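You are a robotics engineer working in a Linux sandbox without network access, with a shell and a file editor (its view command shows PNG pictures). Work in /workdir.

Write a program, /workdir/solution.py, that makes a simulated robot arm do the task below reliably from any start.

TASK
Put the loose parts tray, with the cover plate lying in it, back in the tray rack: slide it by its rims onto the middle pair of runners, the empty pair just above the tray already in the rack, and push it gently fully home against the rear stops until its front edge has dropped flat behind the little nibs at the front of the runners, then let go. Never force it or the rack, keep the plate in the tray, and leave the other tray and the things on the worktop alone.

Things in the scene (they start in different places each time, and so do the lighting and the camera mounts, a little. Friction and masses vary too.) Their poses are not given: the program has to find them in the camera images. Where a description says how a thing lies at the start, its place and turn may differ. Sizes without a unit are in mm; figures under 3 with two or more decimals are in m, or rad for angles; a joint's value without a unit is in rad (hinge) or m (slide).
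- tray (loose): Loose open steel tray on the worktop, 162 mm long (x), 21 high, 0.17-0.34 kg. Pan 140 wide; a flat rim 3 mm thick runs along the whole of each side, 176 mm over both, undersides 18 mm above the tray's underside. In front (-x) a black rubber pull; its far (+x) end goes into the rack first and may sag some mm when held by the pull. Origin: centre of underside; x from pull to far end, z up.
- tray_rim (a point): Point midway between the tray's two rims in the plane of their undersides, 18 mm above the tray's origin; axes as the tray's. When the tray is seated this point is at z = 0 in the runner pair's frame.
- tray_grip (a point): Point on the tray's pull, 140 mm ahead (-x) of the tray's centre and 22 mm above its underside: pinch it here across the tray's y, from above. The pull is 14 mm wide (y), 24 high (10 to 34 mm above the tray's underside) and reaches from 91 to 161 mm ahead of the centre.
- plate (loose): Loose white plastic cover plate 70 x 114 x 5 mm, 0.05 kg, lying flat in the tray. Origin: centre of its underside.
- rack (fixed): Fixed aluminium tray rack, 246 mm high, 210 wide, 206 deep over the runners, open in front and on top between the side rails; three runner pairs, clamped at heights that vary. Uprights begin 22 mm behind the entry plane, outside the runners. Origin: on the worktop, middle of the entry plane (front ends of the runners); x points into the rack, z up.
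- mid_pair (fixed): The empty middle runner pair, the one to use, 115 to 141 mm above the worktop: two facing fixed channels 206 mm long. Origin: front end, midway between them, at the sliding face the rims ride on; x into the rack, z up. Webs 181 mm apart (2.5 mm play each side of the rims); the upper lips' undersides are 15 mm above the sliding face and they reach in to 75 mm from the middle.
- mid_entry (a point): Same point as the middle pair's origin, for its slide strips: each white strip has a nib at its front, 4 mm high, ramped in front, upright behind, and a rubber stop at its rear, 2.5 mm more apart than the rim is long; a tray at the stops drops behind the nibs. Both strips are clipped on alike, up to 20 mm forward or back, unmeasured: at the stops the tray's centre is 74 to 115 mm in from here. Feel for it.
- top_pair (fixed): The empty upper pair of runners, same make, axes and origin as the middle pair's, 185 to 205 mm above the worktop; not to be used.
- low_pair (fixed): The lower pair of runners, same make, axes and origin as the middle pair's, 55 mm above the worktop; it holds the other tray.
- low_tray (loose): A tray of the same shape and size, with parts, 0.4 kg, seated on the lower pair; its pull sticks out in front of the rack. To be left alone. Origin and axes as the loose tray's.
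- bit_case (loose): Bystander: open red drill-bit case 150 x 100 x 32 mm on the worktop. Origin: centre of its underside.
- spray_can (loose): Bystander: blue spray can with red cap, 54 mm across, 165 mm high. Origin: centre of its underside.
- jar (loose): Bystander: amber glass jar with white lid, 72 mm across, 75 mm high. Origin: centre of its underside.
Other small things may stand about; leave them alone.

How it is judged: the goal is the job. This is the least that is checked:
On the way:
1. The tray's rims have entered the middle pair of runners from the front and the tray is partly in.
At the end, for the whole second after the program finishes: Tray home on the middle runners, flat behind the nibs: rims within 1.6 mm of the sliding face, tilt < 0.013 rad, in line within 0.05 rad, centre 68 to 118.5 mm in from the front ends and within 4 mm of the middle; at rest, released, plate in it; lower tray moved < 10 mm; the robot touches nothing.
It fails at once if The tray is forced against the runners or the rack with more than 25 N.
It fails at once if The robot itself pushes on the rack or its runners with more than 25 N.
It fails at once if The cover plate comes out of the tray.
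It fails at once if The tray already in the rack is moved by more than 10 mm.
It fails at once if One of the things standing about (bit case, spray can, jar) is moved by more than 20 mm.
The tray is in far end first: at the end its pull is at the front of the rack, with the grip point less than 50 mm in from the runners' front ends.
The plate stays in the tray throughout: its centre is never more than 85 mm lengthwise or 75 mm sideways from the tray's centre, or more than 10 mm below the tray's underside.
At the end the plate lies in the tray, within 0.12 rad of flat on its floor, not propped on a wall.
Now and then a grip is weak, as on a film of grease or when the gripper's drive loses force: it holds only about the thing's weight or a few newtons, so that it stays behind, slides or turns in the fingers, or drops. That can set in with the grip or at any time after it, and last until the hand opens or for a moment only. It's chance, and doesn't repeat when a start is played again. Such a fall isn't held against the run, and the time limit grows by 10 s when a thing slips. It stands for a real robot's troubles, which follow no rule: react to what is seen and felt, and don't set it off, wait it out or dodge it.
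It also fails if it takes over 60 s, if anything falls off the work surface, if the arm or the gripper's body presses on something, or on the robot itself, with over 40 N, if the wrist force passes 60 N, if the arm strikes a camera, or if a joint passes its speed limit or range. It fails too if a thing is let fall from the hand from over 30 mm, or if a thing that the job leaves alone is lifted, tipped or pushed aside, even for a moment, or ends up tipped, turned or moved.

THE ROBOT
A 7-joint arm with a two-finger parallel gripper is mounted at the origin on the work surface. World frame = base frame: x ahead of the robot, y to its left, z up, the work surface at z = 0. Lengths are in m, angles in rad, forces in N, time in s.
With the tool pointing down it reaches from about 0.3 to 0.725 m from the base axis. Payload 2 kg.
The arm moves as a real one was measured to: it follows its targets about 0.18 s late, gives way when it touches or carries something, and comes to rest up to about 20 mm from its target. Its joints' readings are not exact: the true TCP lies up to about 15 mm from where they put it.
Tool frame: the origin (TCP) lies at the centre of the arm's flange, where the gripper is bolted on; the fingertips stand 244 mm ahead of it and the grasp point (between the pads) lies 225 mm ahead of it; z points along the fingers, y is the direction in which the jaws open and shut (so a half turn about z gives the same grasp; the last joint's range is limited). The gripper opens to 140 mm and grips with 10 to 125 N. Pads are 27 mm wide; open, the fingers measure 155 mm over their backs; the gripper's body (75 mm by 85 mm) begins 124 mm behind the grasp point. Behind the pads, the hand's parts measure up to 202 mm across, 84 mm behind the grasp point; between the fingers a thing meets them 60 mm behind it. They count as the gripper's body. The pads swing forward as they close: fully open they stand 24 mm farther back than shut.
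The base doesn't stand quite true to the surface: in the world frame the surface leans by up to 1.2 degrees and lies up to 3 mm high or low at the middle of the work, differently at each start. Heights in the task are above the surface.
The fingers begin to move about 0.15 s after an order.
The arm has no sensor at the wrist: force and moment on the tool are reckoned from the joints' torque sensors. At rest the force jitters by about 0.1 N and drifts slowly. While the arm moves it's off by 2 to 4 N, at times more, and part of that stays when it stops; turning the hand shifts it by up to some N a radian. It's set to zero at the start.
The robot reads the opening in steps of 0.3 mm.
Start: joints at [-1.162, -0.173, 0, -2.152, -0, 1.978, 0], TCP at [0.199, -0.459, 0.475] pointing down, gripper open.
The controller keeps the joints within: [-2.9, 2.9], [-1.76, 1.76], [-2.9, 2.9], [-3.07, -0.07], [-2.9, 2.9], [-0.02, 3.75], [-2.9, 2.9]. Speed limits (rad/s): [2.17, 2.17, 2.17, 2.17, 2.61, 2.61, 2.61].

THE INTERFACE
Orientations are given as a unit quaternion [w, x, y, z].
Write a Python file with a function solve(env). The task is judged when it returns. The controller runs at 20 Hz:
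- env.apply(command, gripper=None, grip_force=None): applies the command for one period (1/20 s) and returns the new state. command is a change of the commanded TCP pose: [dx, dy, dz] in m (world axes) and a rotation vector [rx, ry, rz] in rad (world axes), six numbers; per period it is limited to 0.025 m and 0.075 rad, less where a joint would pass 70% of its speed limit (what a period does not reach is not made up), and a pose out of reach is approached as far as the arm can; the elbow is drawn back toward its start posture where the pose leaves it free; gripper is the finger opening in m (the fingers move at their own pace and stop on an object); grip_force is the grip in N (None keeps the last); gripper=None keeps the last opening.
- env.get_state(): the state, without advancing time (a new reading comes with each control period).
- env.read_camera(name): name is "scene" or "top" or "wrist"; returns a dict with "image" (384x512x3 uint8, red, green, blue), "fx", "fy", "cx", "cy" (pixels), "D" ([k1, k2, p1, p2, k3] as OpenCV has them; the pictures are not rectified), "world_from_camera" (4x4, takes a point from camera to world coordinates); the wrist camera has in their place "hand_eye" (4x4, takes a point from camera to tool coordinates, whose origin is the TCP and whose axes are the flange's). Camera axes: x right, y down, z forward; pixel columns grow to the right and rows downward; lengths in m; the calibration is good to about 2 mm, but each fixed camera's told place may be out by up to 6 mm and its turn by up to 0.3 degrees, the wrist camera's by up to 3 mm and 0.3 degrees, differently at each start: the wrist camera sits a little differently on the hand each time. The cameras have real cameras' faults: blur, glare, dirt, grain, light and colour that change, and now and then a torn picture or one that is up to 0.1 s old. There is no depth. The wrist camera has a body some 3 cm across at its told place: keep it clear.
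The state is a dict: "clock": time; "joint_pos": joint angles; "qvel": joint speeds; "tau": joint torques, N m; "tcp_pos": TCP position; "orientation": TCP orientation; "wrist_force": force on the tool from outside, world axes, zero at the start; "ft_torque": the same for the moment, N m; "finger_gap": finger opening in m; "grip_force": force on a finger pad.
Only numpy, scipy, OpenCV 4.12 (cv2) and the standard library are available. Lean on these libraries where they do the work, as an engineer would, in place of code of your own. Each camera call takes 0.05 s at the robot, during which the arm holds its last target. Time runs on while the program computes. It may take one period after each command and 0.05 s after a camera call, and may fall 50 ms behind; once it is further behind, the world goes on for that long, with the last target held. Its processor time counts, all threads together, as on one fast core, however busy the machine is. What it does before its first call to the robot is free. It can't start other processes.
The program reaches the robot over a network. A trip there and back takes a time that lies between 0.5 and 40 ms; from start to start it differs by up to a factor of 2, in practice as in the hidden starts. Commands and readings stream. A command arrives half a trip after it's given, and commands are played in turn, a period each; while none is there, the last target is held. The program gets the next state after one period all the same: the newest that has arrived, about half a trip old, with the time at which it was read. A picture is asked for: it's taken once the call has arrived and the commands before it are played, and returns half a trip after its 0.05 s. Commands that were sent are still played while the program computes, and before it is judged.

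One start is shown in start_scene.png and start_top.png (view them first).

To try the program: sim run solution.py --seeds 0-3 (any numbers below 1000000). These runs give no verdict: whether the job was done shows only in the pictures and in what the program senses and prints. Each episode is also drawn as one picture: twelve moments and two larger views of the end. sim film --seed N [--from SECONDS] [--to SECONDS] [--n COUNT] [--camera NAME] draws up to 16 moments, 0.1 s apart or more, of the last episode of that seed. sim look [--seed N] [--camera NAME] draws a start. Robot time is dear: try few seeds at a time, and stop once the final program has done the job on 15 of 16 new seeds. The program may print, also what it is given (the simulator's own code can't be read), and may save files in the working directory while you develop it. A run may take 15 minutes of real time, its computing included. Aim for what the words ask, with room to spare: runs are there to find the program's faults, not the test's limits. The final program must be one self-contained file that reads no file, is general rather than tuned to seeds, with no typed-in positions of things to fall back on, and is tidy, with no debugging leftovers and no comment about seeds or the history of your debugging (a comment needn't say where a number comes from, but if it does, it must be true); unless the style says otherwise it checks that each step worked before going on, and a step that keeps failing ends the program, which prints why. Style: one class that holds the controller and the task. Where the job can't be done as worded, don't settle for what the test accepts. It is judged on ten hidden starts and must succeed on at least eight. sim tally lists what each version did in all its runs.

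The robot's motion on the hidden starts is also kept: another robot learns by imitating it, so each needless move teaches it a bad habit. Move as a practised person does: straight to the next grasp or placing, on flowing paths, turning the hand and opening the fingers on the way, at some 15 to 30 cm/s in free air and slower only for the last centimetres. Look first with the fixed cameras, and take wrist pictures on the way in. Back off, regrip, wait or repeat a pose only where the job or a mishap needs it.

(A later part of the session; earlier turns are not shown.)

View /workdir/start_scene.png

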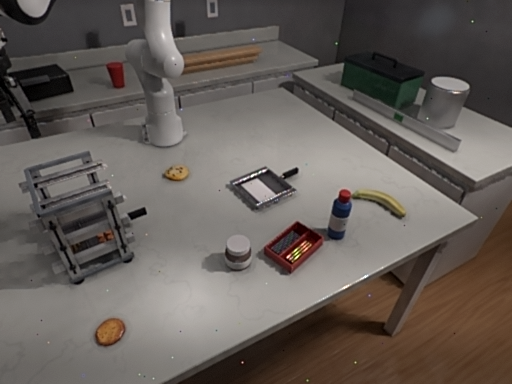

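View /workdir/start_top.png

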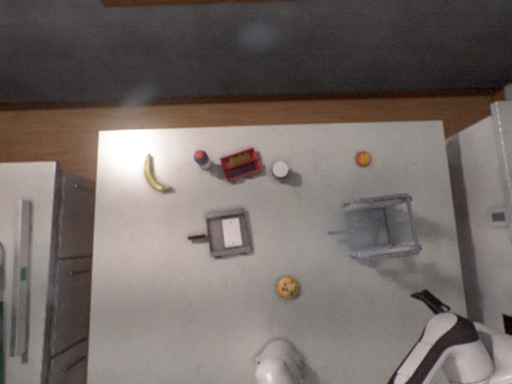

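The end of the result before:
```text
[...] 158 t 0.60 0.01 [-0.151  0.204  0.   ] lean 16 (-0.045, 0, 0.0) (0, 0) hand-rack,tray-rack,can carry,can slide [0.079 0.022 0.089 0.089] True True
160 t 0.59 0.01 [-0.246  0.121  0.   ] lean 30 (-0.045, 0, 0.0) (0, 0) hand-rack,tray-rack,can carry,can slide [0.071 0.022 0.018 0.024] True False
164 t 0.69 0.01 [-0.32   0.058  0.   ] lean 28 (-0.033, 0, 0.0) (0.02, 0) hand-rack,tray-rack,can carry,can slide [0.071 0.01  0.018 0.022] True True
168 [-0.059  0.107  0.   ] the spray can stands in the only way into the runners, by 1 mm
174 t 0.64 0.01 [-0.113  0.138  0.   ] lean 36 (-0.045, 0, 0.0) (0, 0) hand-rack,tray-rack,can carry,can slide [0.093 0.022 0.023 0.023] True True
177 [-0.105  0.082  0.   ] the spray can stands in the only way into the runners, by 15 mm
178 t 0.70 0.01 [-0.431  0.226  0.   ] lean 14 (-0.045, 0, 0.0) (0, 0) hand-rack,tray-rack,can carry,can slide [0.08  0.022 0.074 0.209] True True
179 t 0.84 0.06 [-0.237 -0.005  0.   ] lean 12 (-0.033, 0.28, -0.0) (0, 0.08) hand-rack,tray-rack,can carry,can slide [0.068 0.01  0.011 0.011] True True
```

```bash
cd /workdir && cat > /tmp/e.py <<'E'
import sys; sys.path.insert(0,'dev'); import ed; from ed import *
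rep("""    model = SimpleNamespace(bounds=bounds[:len(boxes)], box_part=parts[:len(boxes)],
                            slides=SLIDE_RANGES.mean(1), crease_weight=crease_weight, dark=dark)""","""    model = SimpleNamespace(bounds=bounds[:len(boxes)], box_part=parts[:len(boxes)], crease_weight=crease_weight,
                            dark=dark, slides=SLIDE_RANGES.mean(1), trusted=np.array([1, 0, 0, 1]))""")
rep("weight, moves = pieces.weight, pieces.moves","weight, moves = pieces.weight * model.trusted[pieces.part], pieces.moves")
rep("""self.votes.argmax(1)]
""","""self.votes.argmax(1)]
        model.trusted[:] = 1
""")
rep("""            main = weight > 0.4
""","""            main = np.flatnonzero(weight > 0.4)
            main = main[np.linspace(0, len(main) - 1, min(len(main), 140)).astype(int)]
""")
save()
E
python3 /tmp/e.py; sed -i 's/^R,M_=/MODELS["rack"].trusted[:]=1\nR,M_=/' dev/home.py
cat > /tmp/vs.py <<'E'
VS={'140':[],'100':[("140))","100))")],'200':[("140))","200))")],'all':[("140))","2000))")]}
E
python3 dev/br.py 1
python3 dev/replay.py 5 6 7 8 9 10 11 12 15 16 17 18 | grep -v tray | cut -c1-150
```

```text
140            | <3 0.95 <6 0.99 cpu 77 888888888888888888888887 | <3 0.94 <6 0.99 cpu 75 888888888888888888888887
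100            | <3 0.93 <6 0.98 cpu 69 888888888888888888878877 | <3 0.95 <6 0.98 cpu 68 888888888888888888888867
200            | <3 0.97 <6 0.99 cpu 88 888888888888888888888887 | <3 0.96 <6 0.99 cpu 86 888888888888888888888887
all            | <3 0.96 <6 0.99 cpu 91 888888888888888888888887 | <3 0.96 <6 0.99 cpu 86 888888888888888888888887
log 5 survey  [117.5 202.6  94.3]
  3.6 rack True m=[0.4] cpu 79 vs old [ 0.5 -0.2 -0.4 -0.9  0.8 -0.2] old m 0.34
  3.9 rack True m=[0.45] cpu 57 vs old [ 0.4  0.1 -0.1  0.2 -0.6 -0.2] old m 0.38
  4.2 rack True m=[0.45] cpu 43 vs old [ 0.5  0.1 -0.   0.5  0.4 -0.5] old m 0.37
  4.5 rack True m=[0.48] cpu 42 vs old [ 0.3 -0.   0.7  0.3  2.6  0.1] old m 0.38
  slides [116.5 202.2  94.3] final old [128. 195.  94.] [117.  201.8  94.5]
log 6 survey  [139.5 205.8  94.5]
  3.6 rack True m=[0.41] cpu 74 vs old [ 1.   1.1 -1.   0.8  3.7 -3.1] old m 0.32
  3.9 rack True m=[0.44] cpu 68 vs old [-3.9  0.6  0.2  3.2 15.8  5.7] old m 0.37
  slides [139.5 205.4  98.3] final old [128. 195.  94.] [139.  205.   94.5]
log 7 survey  [135.  201.4  95.1]
  3.5 rack True m=[0.5] cpu 77 vs old [ 0.1 -0.1 -0.  -1.6 -1.9  0.1] old m 0.37
  3.7 rack True m=[0.53] cpu 56 vs old [ 0.1  0.1 -0.1 -0.4 -1.8 -1. ] old m 0.46
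  4.0 rack True m=[0.46] cpu 44 vs old [ 0.5  0.2 -0.2 -0.2 -0.  -1.5] old m 0.40
  4.3 rack True m=[0.45] cpu 42 vs old [ 0.4  0.2 -0.1 -0.4  0.1 -1.1] old m 0.37
  slides [135.  201.8  94.5] final old [128. 195.  94.] [135.5 202.2  94.8]
log 8 survey  [139.5 205.8  94.5]
  3.5 rack True m=[0.4] cpu 69 vs old [ 1.   0.8 -1.1  0.2  1.9 -1.5] old m 0.31
  3.8 rack True m=[0.44] cpu 67 vs old [ 0.8  0.5 -0.7  1.  -3.7 -2.2] old m 0.34
  4.1 rack True m=[0.39, 0.39] cpu 90 vs old [ 1.   0.6 -0.8  0.5 -3.3 -3.4] old m 0.31
  slides [139.  205.   94.3] final old [128. 195.  94.] [139.  205.   94.8]
log 9 survey  [122.  201.8  94.5]
  3.5 rack True m=[0.48] cpu 81 vs old [  6.3   0.5  -2.3   0.7 -19.9  -5.1] old m 0.38
  3.8 rack True m=[0.51] cpu 61 vs old [ 1.3  0.2 -1.1  0.6 -8.8 -0.5] old m 0.41
  4.1 rack True m=[0.52] cpu 42 vs old [ 1.3 -0.  -1.  -0.1 -6.2 -0.3] old m 0.42
  4.5 rack True m=[0.43] cpu 41 vs old [  5.5   0.1  -0.4  -0.2 -18.7   2. ] old m 0.32
  slides [121.5 201.   94.5] final old [128. 195.  94.] [121.5 201.   94.5]
log 10 survey  [128.5 205.4  94. ]
  3.6 rack True m=[0.41] cpu 82 vs old [  3.4   0.2  -1.8  -0.6 -15.8  -2. ] old m 0.34
  3.9 rack True m=[0.52] cpu 60 vs old [ 0.7  0.1 -0.7 -0.2 -7.5 -0.5] old m 0.43
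  4.2 rack True m=[0.52] cpu 42 vs old [ 0.1  0.  -0.7 -0.  -3.7 -0.1] old m 0.43
  4.6 rack True m=[0.49] cpu 35 vs old [-0.3 -0.1 -1.  -0.2 -5.7  0.8] old m 0.39
  4.9 rack True m=[0.49] cpu 34 vs old [ 0.4 -0.  -0.6 -0.3 -2.2  0.2] old m 0.37
  slides [128.5 205.   95.1] final old [128. 195.  94.] [128.  205.   94.5]
log 11 survey  [137.  201.8  94. ]
  3.2 rack True m=[0.46] cpu 94 vs old [  5.9   0.2  -2.   -3.  -16.3  -5. ] old m 0.35
  3.6 rack True m=[0.49] cpu 58 vs old [  1.   -0.   -1.   -1.2 -14.4  -4.1] old m 0.40
  3.9 rack True m=[0.51] cpu 47 vs old [  0.6   0.2  -1.   -0.6 -15.2  -4.9] old m 0.41
  4.2 rack True m=[0.48] cpu 37 vs old [  0.4   0.5  -1.2   2.5 -10.2  -3.5] old m 0.37
  4.6 rack True m=[0.45] cpu 29 vs old [  1.    0.4  -1.1   1.9 -11.9  -4. ] old m 0.35
  slides [137.  201.8  94.3] final old [128. 195.  94.] [137.  202.2  94. ]
log 12 survey  [132.5 203.8  94. ]
  3.3 rack True m=[0.48] cpu 82 vs old [-0.1  0.1 -0.7 -0.6 -0.2 -0.7] old m 0.39
  3.6 rack True m=[0.5] cpu 58 vs old [ 0.1  0.  -0.1 -0.1  0.6 -0.4] old m 0.42
  4.0 rack True m=[0.53] cpu 45 vs old [ 0.1  0.  -0.1  0.   0.4 -0.2] old m 0.44
  4.3 rack True m=[0.52] cpu 46 vs old [ 0.3  0.1 -0.3  0.3 -0.  -0.4] old m 0.43
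  4.6 rack True m=[0.51] cpu 43 vs old [ 0.7  0.  -0.  -0.3  1.3 -0.5] old m 0.39
  5.0 rack True m=[0.51] cpu 34 vs old [ 0.2  0.   0.  -0.7  1.5 -0.3] old m 0.39
  slides [132.5 203.4  94.3] final old [128. 195.  94.] [132.  203.   94.3]
log 15 survey  [120.  201.   93.7]
  3.3 rack True m=[0.49] cpu 77 vs old [  5.9  -0.1  -2.1  -6.2 -14.8  -6.2] old m 0.38
  3.6 rack True m=[0.53] cpu 45 vs old [ 1.1  0.1 -0.8 -1.1 -5.6 -1.6] old m 0.50
  4.0 rack True m=[0.56] cpu 38 vs old [ 0.7  0.2 -0.5  0.1 -3.9 -1.2] old m 0.52
  4.3 rack True m=[0.51] cpu 36 vs old [ 0.7  0.2 -0.5 -0.4 -2.7 -1.6] old m 0.47
  4.6 rack True m=[0.45] cpu 29 vs old [ 1.5  0.3 -0.2 -0.8 -6.2 -2.5] old m 0.42
  5.0 rack True m=[0.42] cpu 24 vs old [ 0.3  0.2 -0.3  0.4 -4.6 -0.9] old m 0.37
  5.0 rack True m=[0.43] cpu 28 vs old [ -2.6  -0.9   2.4  -7.4  -4.7 -12.1] old m 0.44
  slides [119.5 201.   94.3] final old [128. 195.  94.] [119.5 201.   94.3]
log 16 survey  [127.  204.2  96.4]
  3.7 rack True m=[0.46] cpu 89 vs old [  6.5   0.1  -2.5  -2.5 -19.1  -2.3] old m 0.39
  4.1 rack True m=[0.48] cpu 71 vs old [ 1.   0.3 -1.5 -0.8 -8.7 -1.1] old m 0.44
  4.4 rack True m=[0.49] cpu 42 vs old [  1.5   0.3  -1.4   1.1 -14.4  -2.3] old m 0.43
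  slides [127.  203.8  96.1] final old [128. 195.  94.] [127.  203.8  96.7]
log 17 survey  [127.  204.2  96.4]
  3.7 rack True m=[0.45] cpu 76 vs old [  6.1   0.   -2.2  -2.3 -18.   -1.9] old m 0.39
  4.0 rack True m=[0.48] cpu 62 vs old [ 0.6  0.3 -1.2 -0.5 -7.1 -1.2] old m 0.45
  4.3 rack True m=[0.48] cpu 37 vs old [ 0.7  0.2 -0.7  0.6 -6.2 -0.5] old m 0.44
  slides [127.  204.2  96.7] final old [127.  204.2  96.7] [127.  204.2  96.7]
log 18 survey  [137.5 199.4  93.5]
  3.3 rack True m=[0.47] cpu 81 vs old [ -1.7   3.2  11.   35.2 -26.   10.7] old m 0.35
  3.6 rack True m=[0.48] cpu 50 vs old [ -4.3   3.6  11.1  33.5 -26.7  11.1] old m 0.30
  3.6 rack True m=[0.48] cpu 50 vs old [ -4.3   3.5  10.7  32.9 -30.4  11.6] old m 0.30
  3.9 rack True m=[0.5] cpu 42 vs old [ -6.8   4.4  12.2  32.1 -20.6  13.7] old m 0.31
  3.9 rack True m=[0.51] cpu 43 vs old [ -7.9   4.5  13.3  30.9 -13.3  11.9] old m 0.32
  4.3 rack True m=[0.47] cpu 44 vs old [ -9.2   5.1  11.8  38.7 -18.3  13.7] old m 0.33
  4.3 rack True m=[0.47] cpu 47 vs old [-11.2   5.7  14.5  41.7 -10.8  15.2] old m 0.35
  slides [137.  199.8  94.3] final old [136.  200.2  92.9] [136.  200.2  92.9]
```

```bash
cd /workdir && cat > /tmp/e.py <<'E'
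import sys; sys.path.insert(0,'dev'); import ed; from ed import *
rep("# Outlines for the first search",'''# Errors that the aim at the runners may have: sideways, in height, and in height between the two rims.
AIM_ERRORS = np.random.default_rng(0).standard_normal((2000, 3)) * [0.0025, 0.0035, 0.0015]
NUDGES = grid_of([0], range(-7, 8), range(-9, 10))[:, 1:]


def rims_caught(aim):
    """For each of AIM_ERRORS, whether the left and the right rim strike the runners' ends, and from too low."""
    side, height, roll = (AIM_ERRORS + [*aim, 0]).T
    sides, heights = np.array([side, -side]), np.array([height + roll, height - roll])
    return (sides > 0.0025) | (heights < 0) | (heights > 0.012), (heights < 0).any(0)


# Outlines for the first search''')
between("    def enter(self):","    def slide_home(",'''    def aim_error(self, depth):
        """How far the far end is off its path, in shares of what is allowed at the entry."""
        error = self.far_end() - (slide_pose(depth, self.tilt, self.swing) @ FAR_END)[:3, 3]
        return np.abs(error[1:] / [0.0014, 0.0025]).max()

    def enter(self):
        """Put the rims' far ends into the channels, feeling for their front edges."""
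        depth, lead, odds = self.first_depth, 0.088 * abs(self.swing), np.ones(len(AIM_ERRORS))
        for _ in range(7):
            rest, waited = self.load(0, 5), 0
            while True:
                waiting = self.aim_error(depth) > 1 and -0.014 < depth + lead < -0.002 and waited < 30
                waited += waiting
                depth = self.deeper(depth, 0.004 if waiting else 0.04)
                self.step(self.hand_at(depth))
                if depth < -0.025:
                    rest = self.load(0, 6)
                elif depth > 0 and self.trim_anchor is None:
                    self.comply(True)
                push = self.load(0, 3) - rest
                if self.blocked(push, 4.0):
                    break
                if self.far_end()[0] > 0.012:
                    return depth, rest
                self.watch(0.2, rack=True)
            print(f"{self.clock:.1f} s: the rims caught at the entry")
            odds *= self.explain_catch(push)
            depth = self.aim_again(depth, odds)
        raise Failure("the tray does not go into the runners")

    def explain_catch(self, push):
        """How well each of AIM_ERRORS explains a catch. The moment tells which rim has caught."""
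        depth, *aim = self.far_end()
        (left, right), too_low = rims_caught(aim + self.nudge)
        lever = np.clip(push[5] / max(-push[0], 2), -0.085, 0.085)
        one_rim = 0.05 + np.exp(-((lever - np.where(left, 0.085, -0.085)) / 0.07) ** 2)
        odds = np.select([left & right, left | right], [0.5, one_rim], 0.01)
        on_strip = depth < -0.006  # only the strips can stand out in front of the runners
        return odds * np.where(too_low, 1, 0.1) if on_strip else odds

    def aim_again(self, depth, odds):
        """Back off, and come to rest on the line that is now most likely to lead in."""
        clear = self.far_end()[0] - 0.012
        while depth > clear:
            depth -= 0.003
            self.step(self.hand_at(depth))
        aim = (slide_pose(0, self.tilt) @ FAR_END)[1:3, 3]
        self.nudge = min(NUDGES, key=lambda nudge: odds @ rims_caught(aim + nudge)[0].any(0)).copy()
        self.comply(False)
        steady = 0
        for _ in range(30):
            self.step(self.hand_at(depth))
            self.watch(0.2, rack=True)
            steady = steady + 1 if self.aim_error(depth) < 1 else 0
            if steady > 5:
                break
        self.speed = 0.0
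        return depth

''')
save()
s=open('dev/run.py').read()
s=s.replace("range(22): d-=.001","range(36): d-=.001")
s=s.replace("if n=='carry' and 'nudge' in CFG and not me.get('n'): s.nudge+=CFG['nudge']; me['n']=1","if n=='survey' and 'nudge' in CFG: s.bias=CFG['nudge']")
s=s.replace("        def step(s,hand=None):","""        bias=(0,0)
        def update_frames(s,share):
            n=s.nudge; s.nudge=n+(0 if s.inside else np.array(s.bias)); Base.update_frames(s,share); s.nudge=n
        def step(s,hand=None):""")
open('dev/run.py','w').write(s)
E
python3 /tmp/e.py; echo "{'short':1}" > dev/cfg.txt; sim run dev/run.py --seeds 0;  echo "{'nudge':[0.0045,0]}" > dev/cfg.txt; sim run dev/run.py --seeds 11; echo "{'nudge':[0,-0.009]}" > dev/cfg.txt; sim run dev/run.py --seeds 165
```

```text
seed 0: ran (18.84 s, 0.23 s of it while the program computed)
  peaks (forces smoothed over 0.04 s; joint_speed as a share of its limit): {'wrist_N': 7.12, 'joint_speed': 0.34}
  printed:
    tray home: centre 89.8 mm in and 1.9 mm aside, pull 1.6 mm above its seated height
    survey@0.0 reach_for_pull@0.5 close_fingers@5.6 carry@6.1 enter@7.9 slide_home@10.4 let_down@15.6 open_fingers@16.2 check_home@16.6 end@17.5
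    lean 24.0 entry -0.045 0 0.0 can [-0.098  0.33   0.   ] slides [0.137  0.1998 0.0959] {'rack': 14, 'tray': 3}
    log 19 476479
seed 0 drawn, picture: /workdir/pics/film_33_0.png
1 run
seed 11: ran (20.44 s, 0.45 s of it while the program computed)
  peaks (forces smoothed over 0.04 s; joint_speed as a share of its limit): {'wrist_N': 7.21, 'joint_speed': 0.3}
  printed:
    10.1 s: the rims caught at the entry
    12.0 s: the rims caught at the entry
    tray home: centre 101.7 mm in and -2.2 mm aside, pull -3.1 mm above its seated height
    survey@0.0 reach_for_pull@0.6 close_fingers@5.8 carry@6.3 enter@7.6 slide_home@14.0 let_down@17.2 open_fingers@17.9 check_home@18.2 end@19.1
    lean 36.0 entry -0.045 0 0.0 can [-0.025  0.346  0.   ] slides [0.125  0.1878 0.0953] {'rack': 29, 'tray': 3}
    log 20 455420
seed 11 drawn, picture: /workdir/pics/film_34_11.png
1 run
seed 165: ran (27.63 s, 0.29 s of it while the program computed)
  peaks (forces smoothed over 0.04 s; joint_speed as a share of its limit): {'wrist_N': 12.01, 'joint_speed': 0.42}
  printed:
    9.6 s: the rims caught at the entry
    11.9 s: the rims caught at the entry
    18.2 s: the stops were not felt
    19.8 s: something was touched on the way
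    22.9 s: the fingers did not close on the pull
    stopped: the tray cannot be found again
    survey@0.0 reach_for_pull@0.4 close_fingers@5.6 carry@6.1 enter@7.8 slide_home@14.5 recover@18.2 let_down@18.2 open_fingers@18.9 find_tray_again@19.2 reach_for_pull@19.3 recover@19.8 open_fingers@19.8 find_tray_again@19.9 reach_for_pull@20.9 close_fingers@22.4 recover@22.9 open_fingers@22.9 find_tray_again@23.3 end@26.3
    lean 36.0 entry -0.045 0 0.0 can [-0.011  0.281  0.   ] slides [0.131  0.2006 0.0943] {'rack': 32, 'tray': 3}
    log 21 467433
seed 165 drawn, picture: /workdir/pics/film_35_165.png
1 run
```

```bash
cd /workdir && python3 dev/home.py 19 20; cp pics/o2.png pics/h.png; python3 dev/show.py 19 >/dev/null; cp pics/o.png pics/o19.png; python3 dev/show.py 21 >/dev/null; python3 -c "
import cv2,numpy as np
a,b=cv2.imread('pics/o19.png'),cv2.imread('pics/o.png'); cv2.imwrite('pics/o.png',np.vstack([a[400:1200],b[400:1200]]))"
```

View /workdir/pics/o.png

View /workdir/pics/film_35_165.png

View /workdir/pics/film_33_0.png

```text
19 left [0.3 0.4 1. ] | tray 0.54 [-0.2  0.1  3.2] | rack 0.44 [90.1  1.7  0.6  0.3 -2.5] | wide 0.63 [0.6 1.6 7.6]
20 left [-1.7 -1.9 -2.2] | tray 0.38 [-1.8 -2.2 -2.8] | rack 0.54 [102.4  -2.   -0.7  -0.9  -1.5] | wide 0.41 [ -1.2  -3.1 -16.1]
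```

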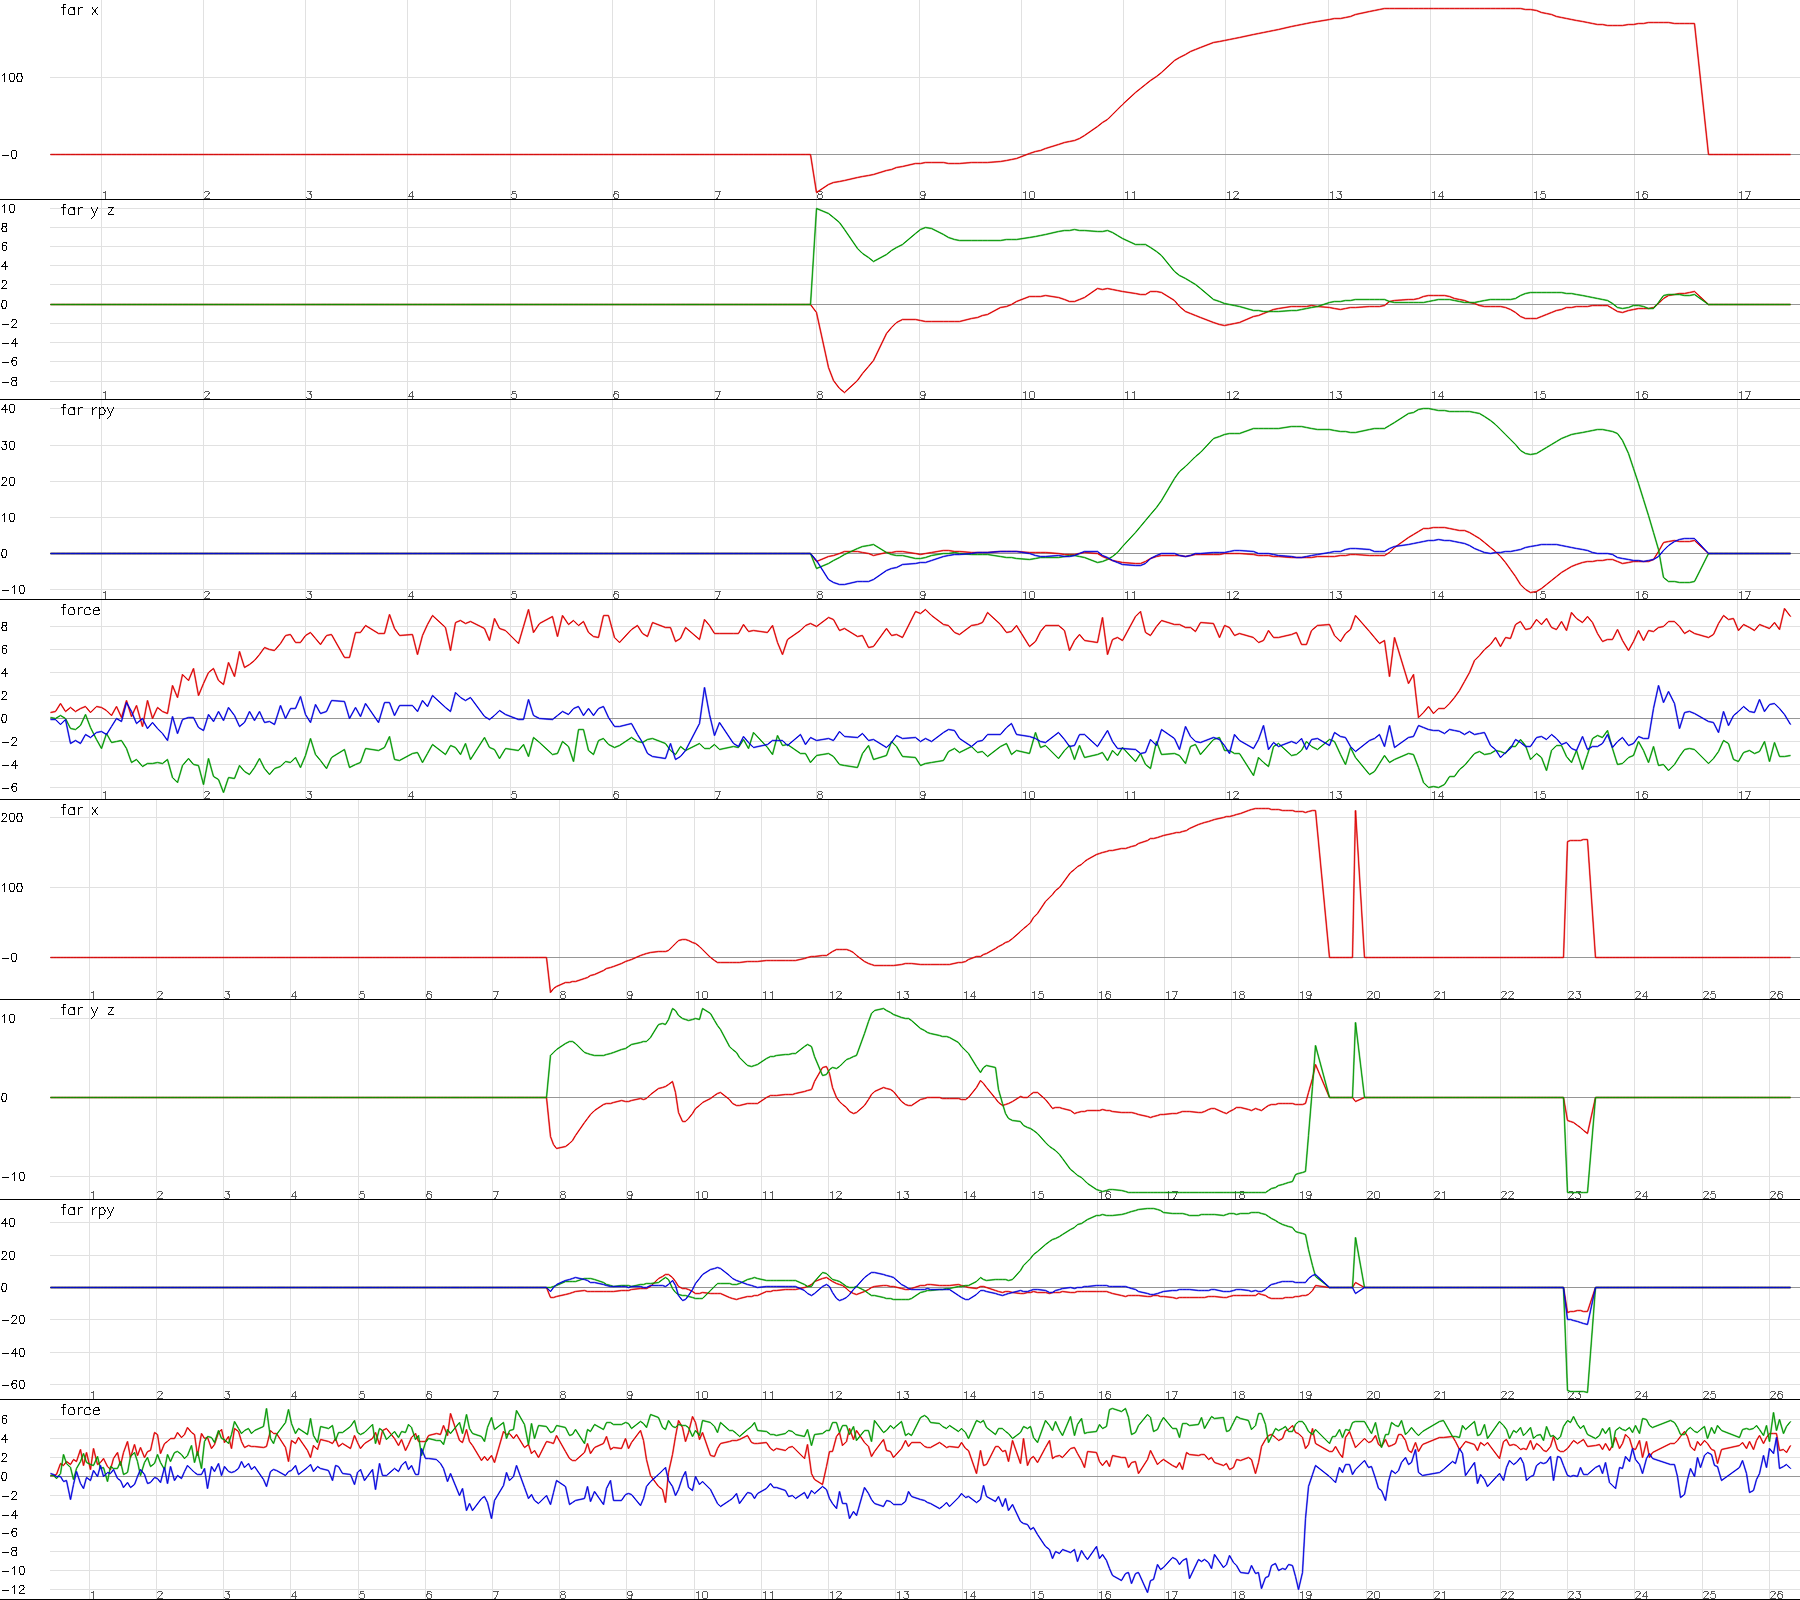

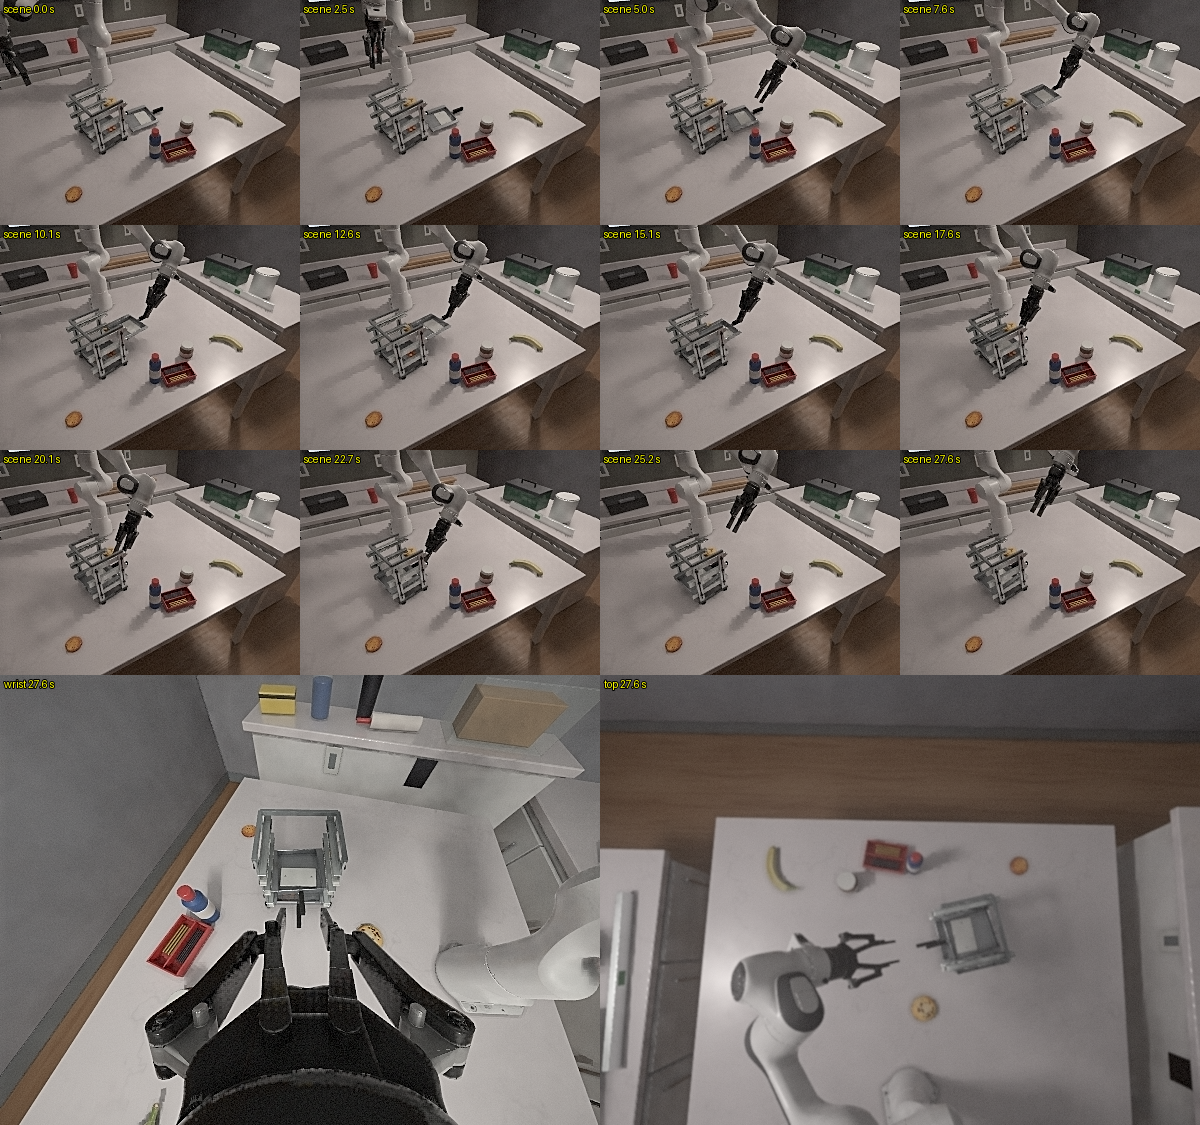

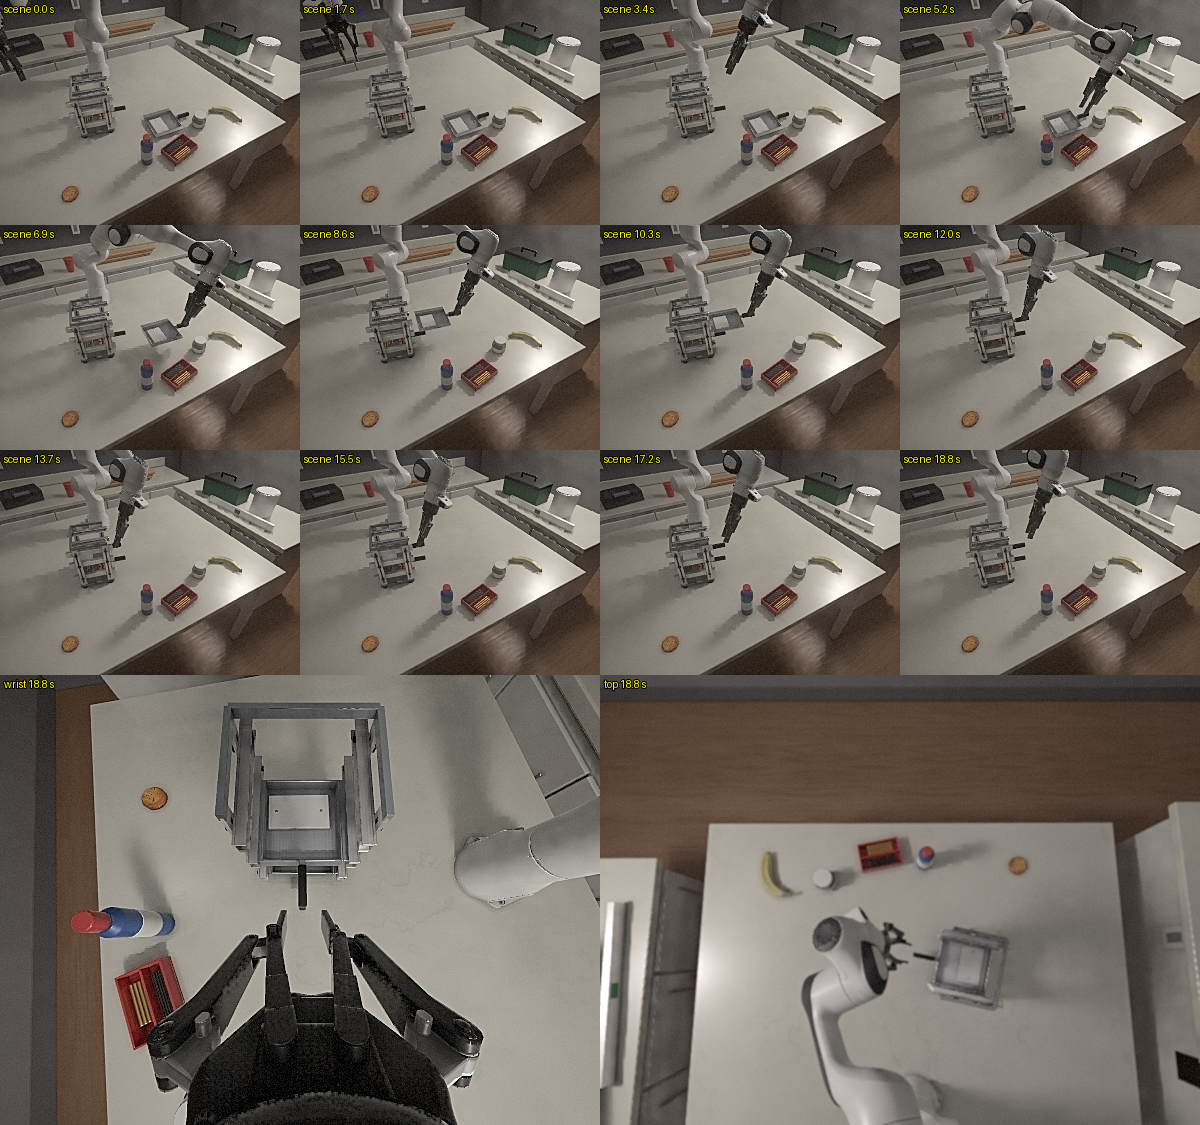

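```bash
cd /workdir && cat > /tmp/g.py <<'E'
import sys; sys.path[:0]=['dev','.']
from show import *
R,M_=MODELS['rack'],MODELS['tray']
for n in (6,7,8,9,11,13,14,15,16,17,19,20):
    D=load(n); L=D['log']; f=[f for f in D['fits'] if f['phase']=='check_home'][0]; l=[l for l in L if l['phase']=='slide_home'][-1]
    l=max([l for l in L if l['phase']=='slide_home' and l['state']['clock']<f['t']],key=lambda l:(inv(l['entry'])@l['tool']@l['held']@FAR_END)[0,3])
    felt=(inv(l['entry'])@l['tool']@l['held']@FAR_END)[0,3]; v=view_of(D,f); R.slides=[g for g in D['fits'] if g['name']=='rack' and g['t']<f['t']][-1]['slides']
    t=fit(v,M_,f['guess'],SLIP+SEARCH_MARGIN,(R,f['blocker'])); print(n,'felt %.1f seen-felt %.1f left-felt %.1f'%(felt*1e3,((inv(f['blocker'])@t.pose@FAR_END)[0,3]-felt)*1e3,((inv(f['blocker'])@f['guess']@FAR_END)[0,3]-felt)*1e3))
E
python3 /tmp/g.py
```

```text
6 felt 196.1 seen-felt -1.4 left-felt -1.0
7 felt 177.0 seen-felt -1.3 left-felt -0.6
8 felt 193.0 seen-felt 0.4 left-felt -1.2
9 felt 168.4 seen-felt -2.1 left-felt -0.3
11 felt 162.9 seen-felt -1.4 left-felt -0.6
13 felt 173.5 seen-felt -0.8 left-felt -0.4
14 felt 170.4 seen-felt -1.0 left-felt -0.2
15 felt 188.8 seen-felt -1.8 left-felt -0.8
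16 felt 158.5 seen-felt -1.3 left-felt -0.7
17 felt 158.9 seen-felt -1.1 left-felt -1.0
19 felt 191.8 seen-felt -21.2 left-felt -19.3
20 felt 184.6 seen-felt -0.9 left-felt -0.2
```

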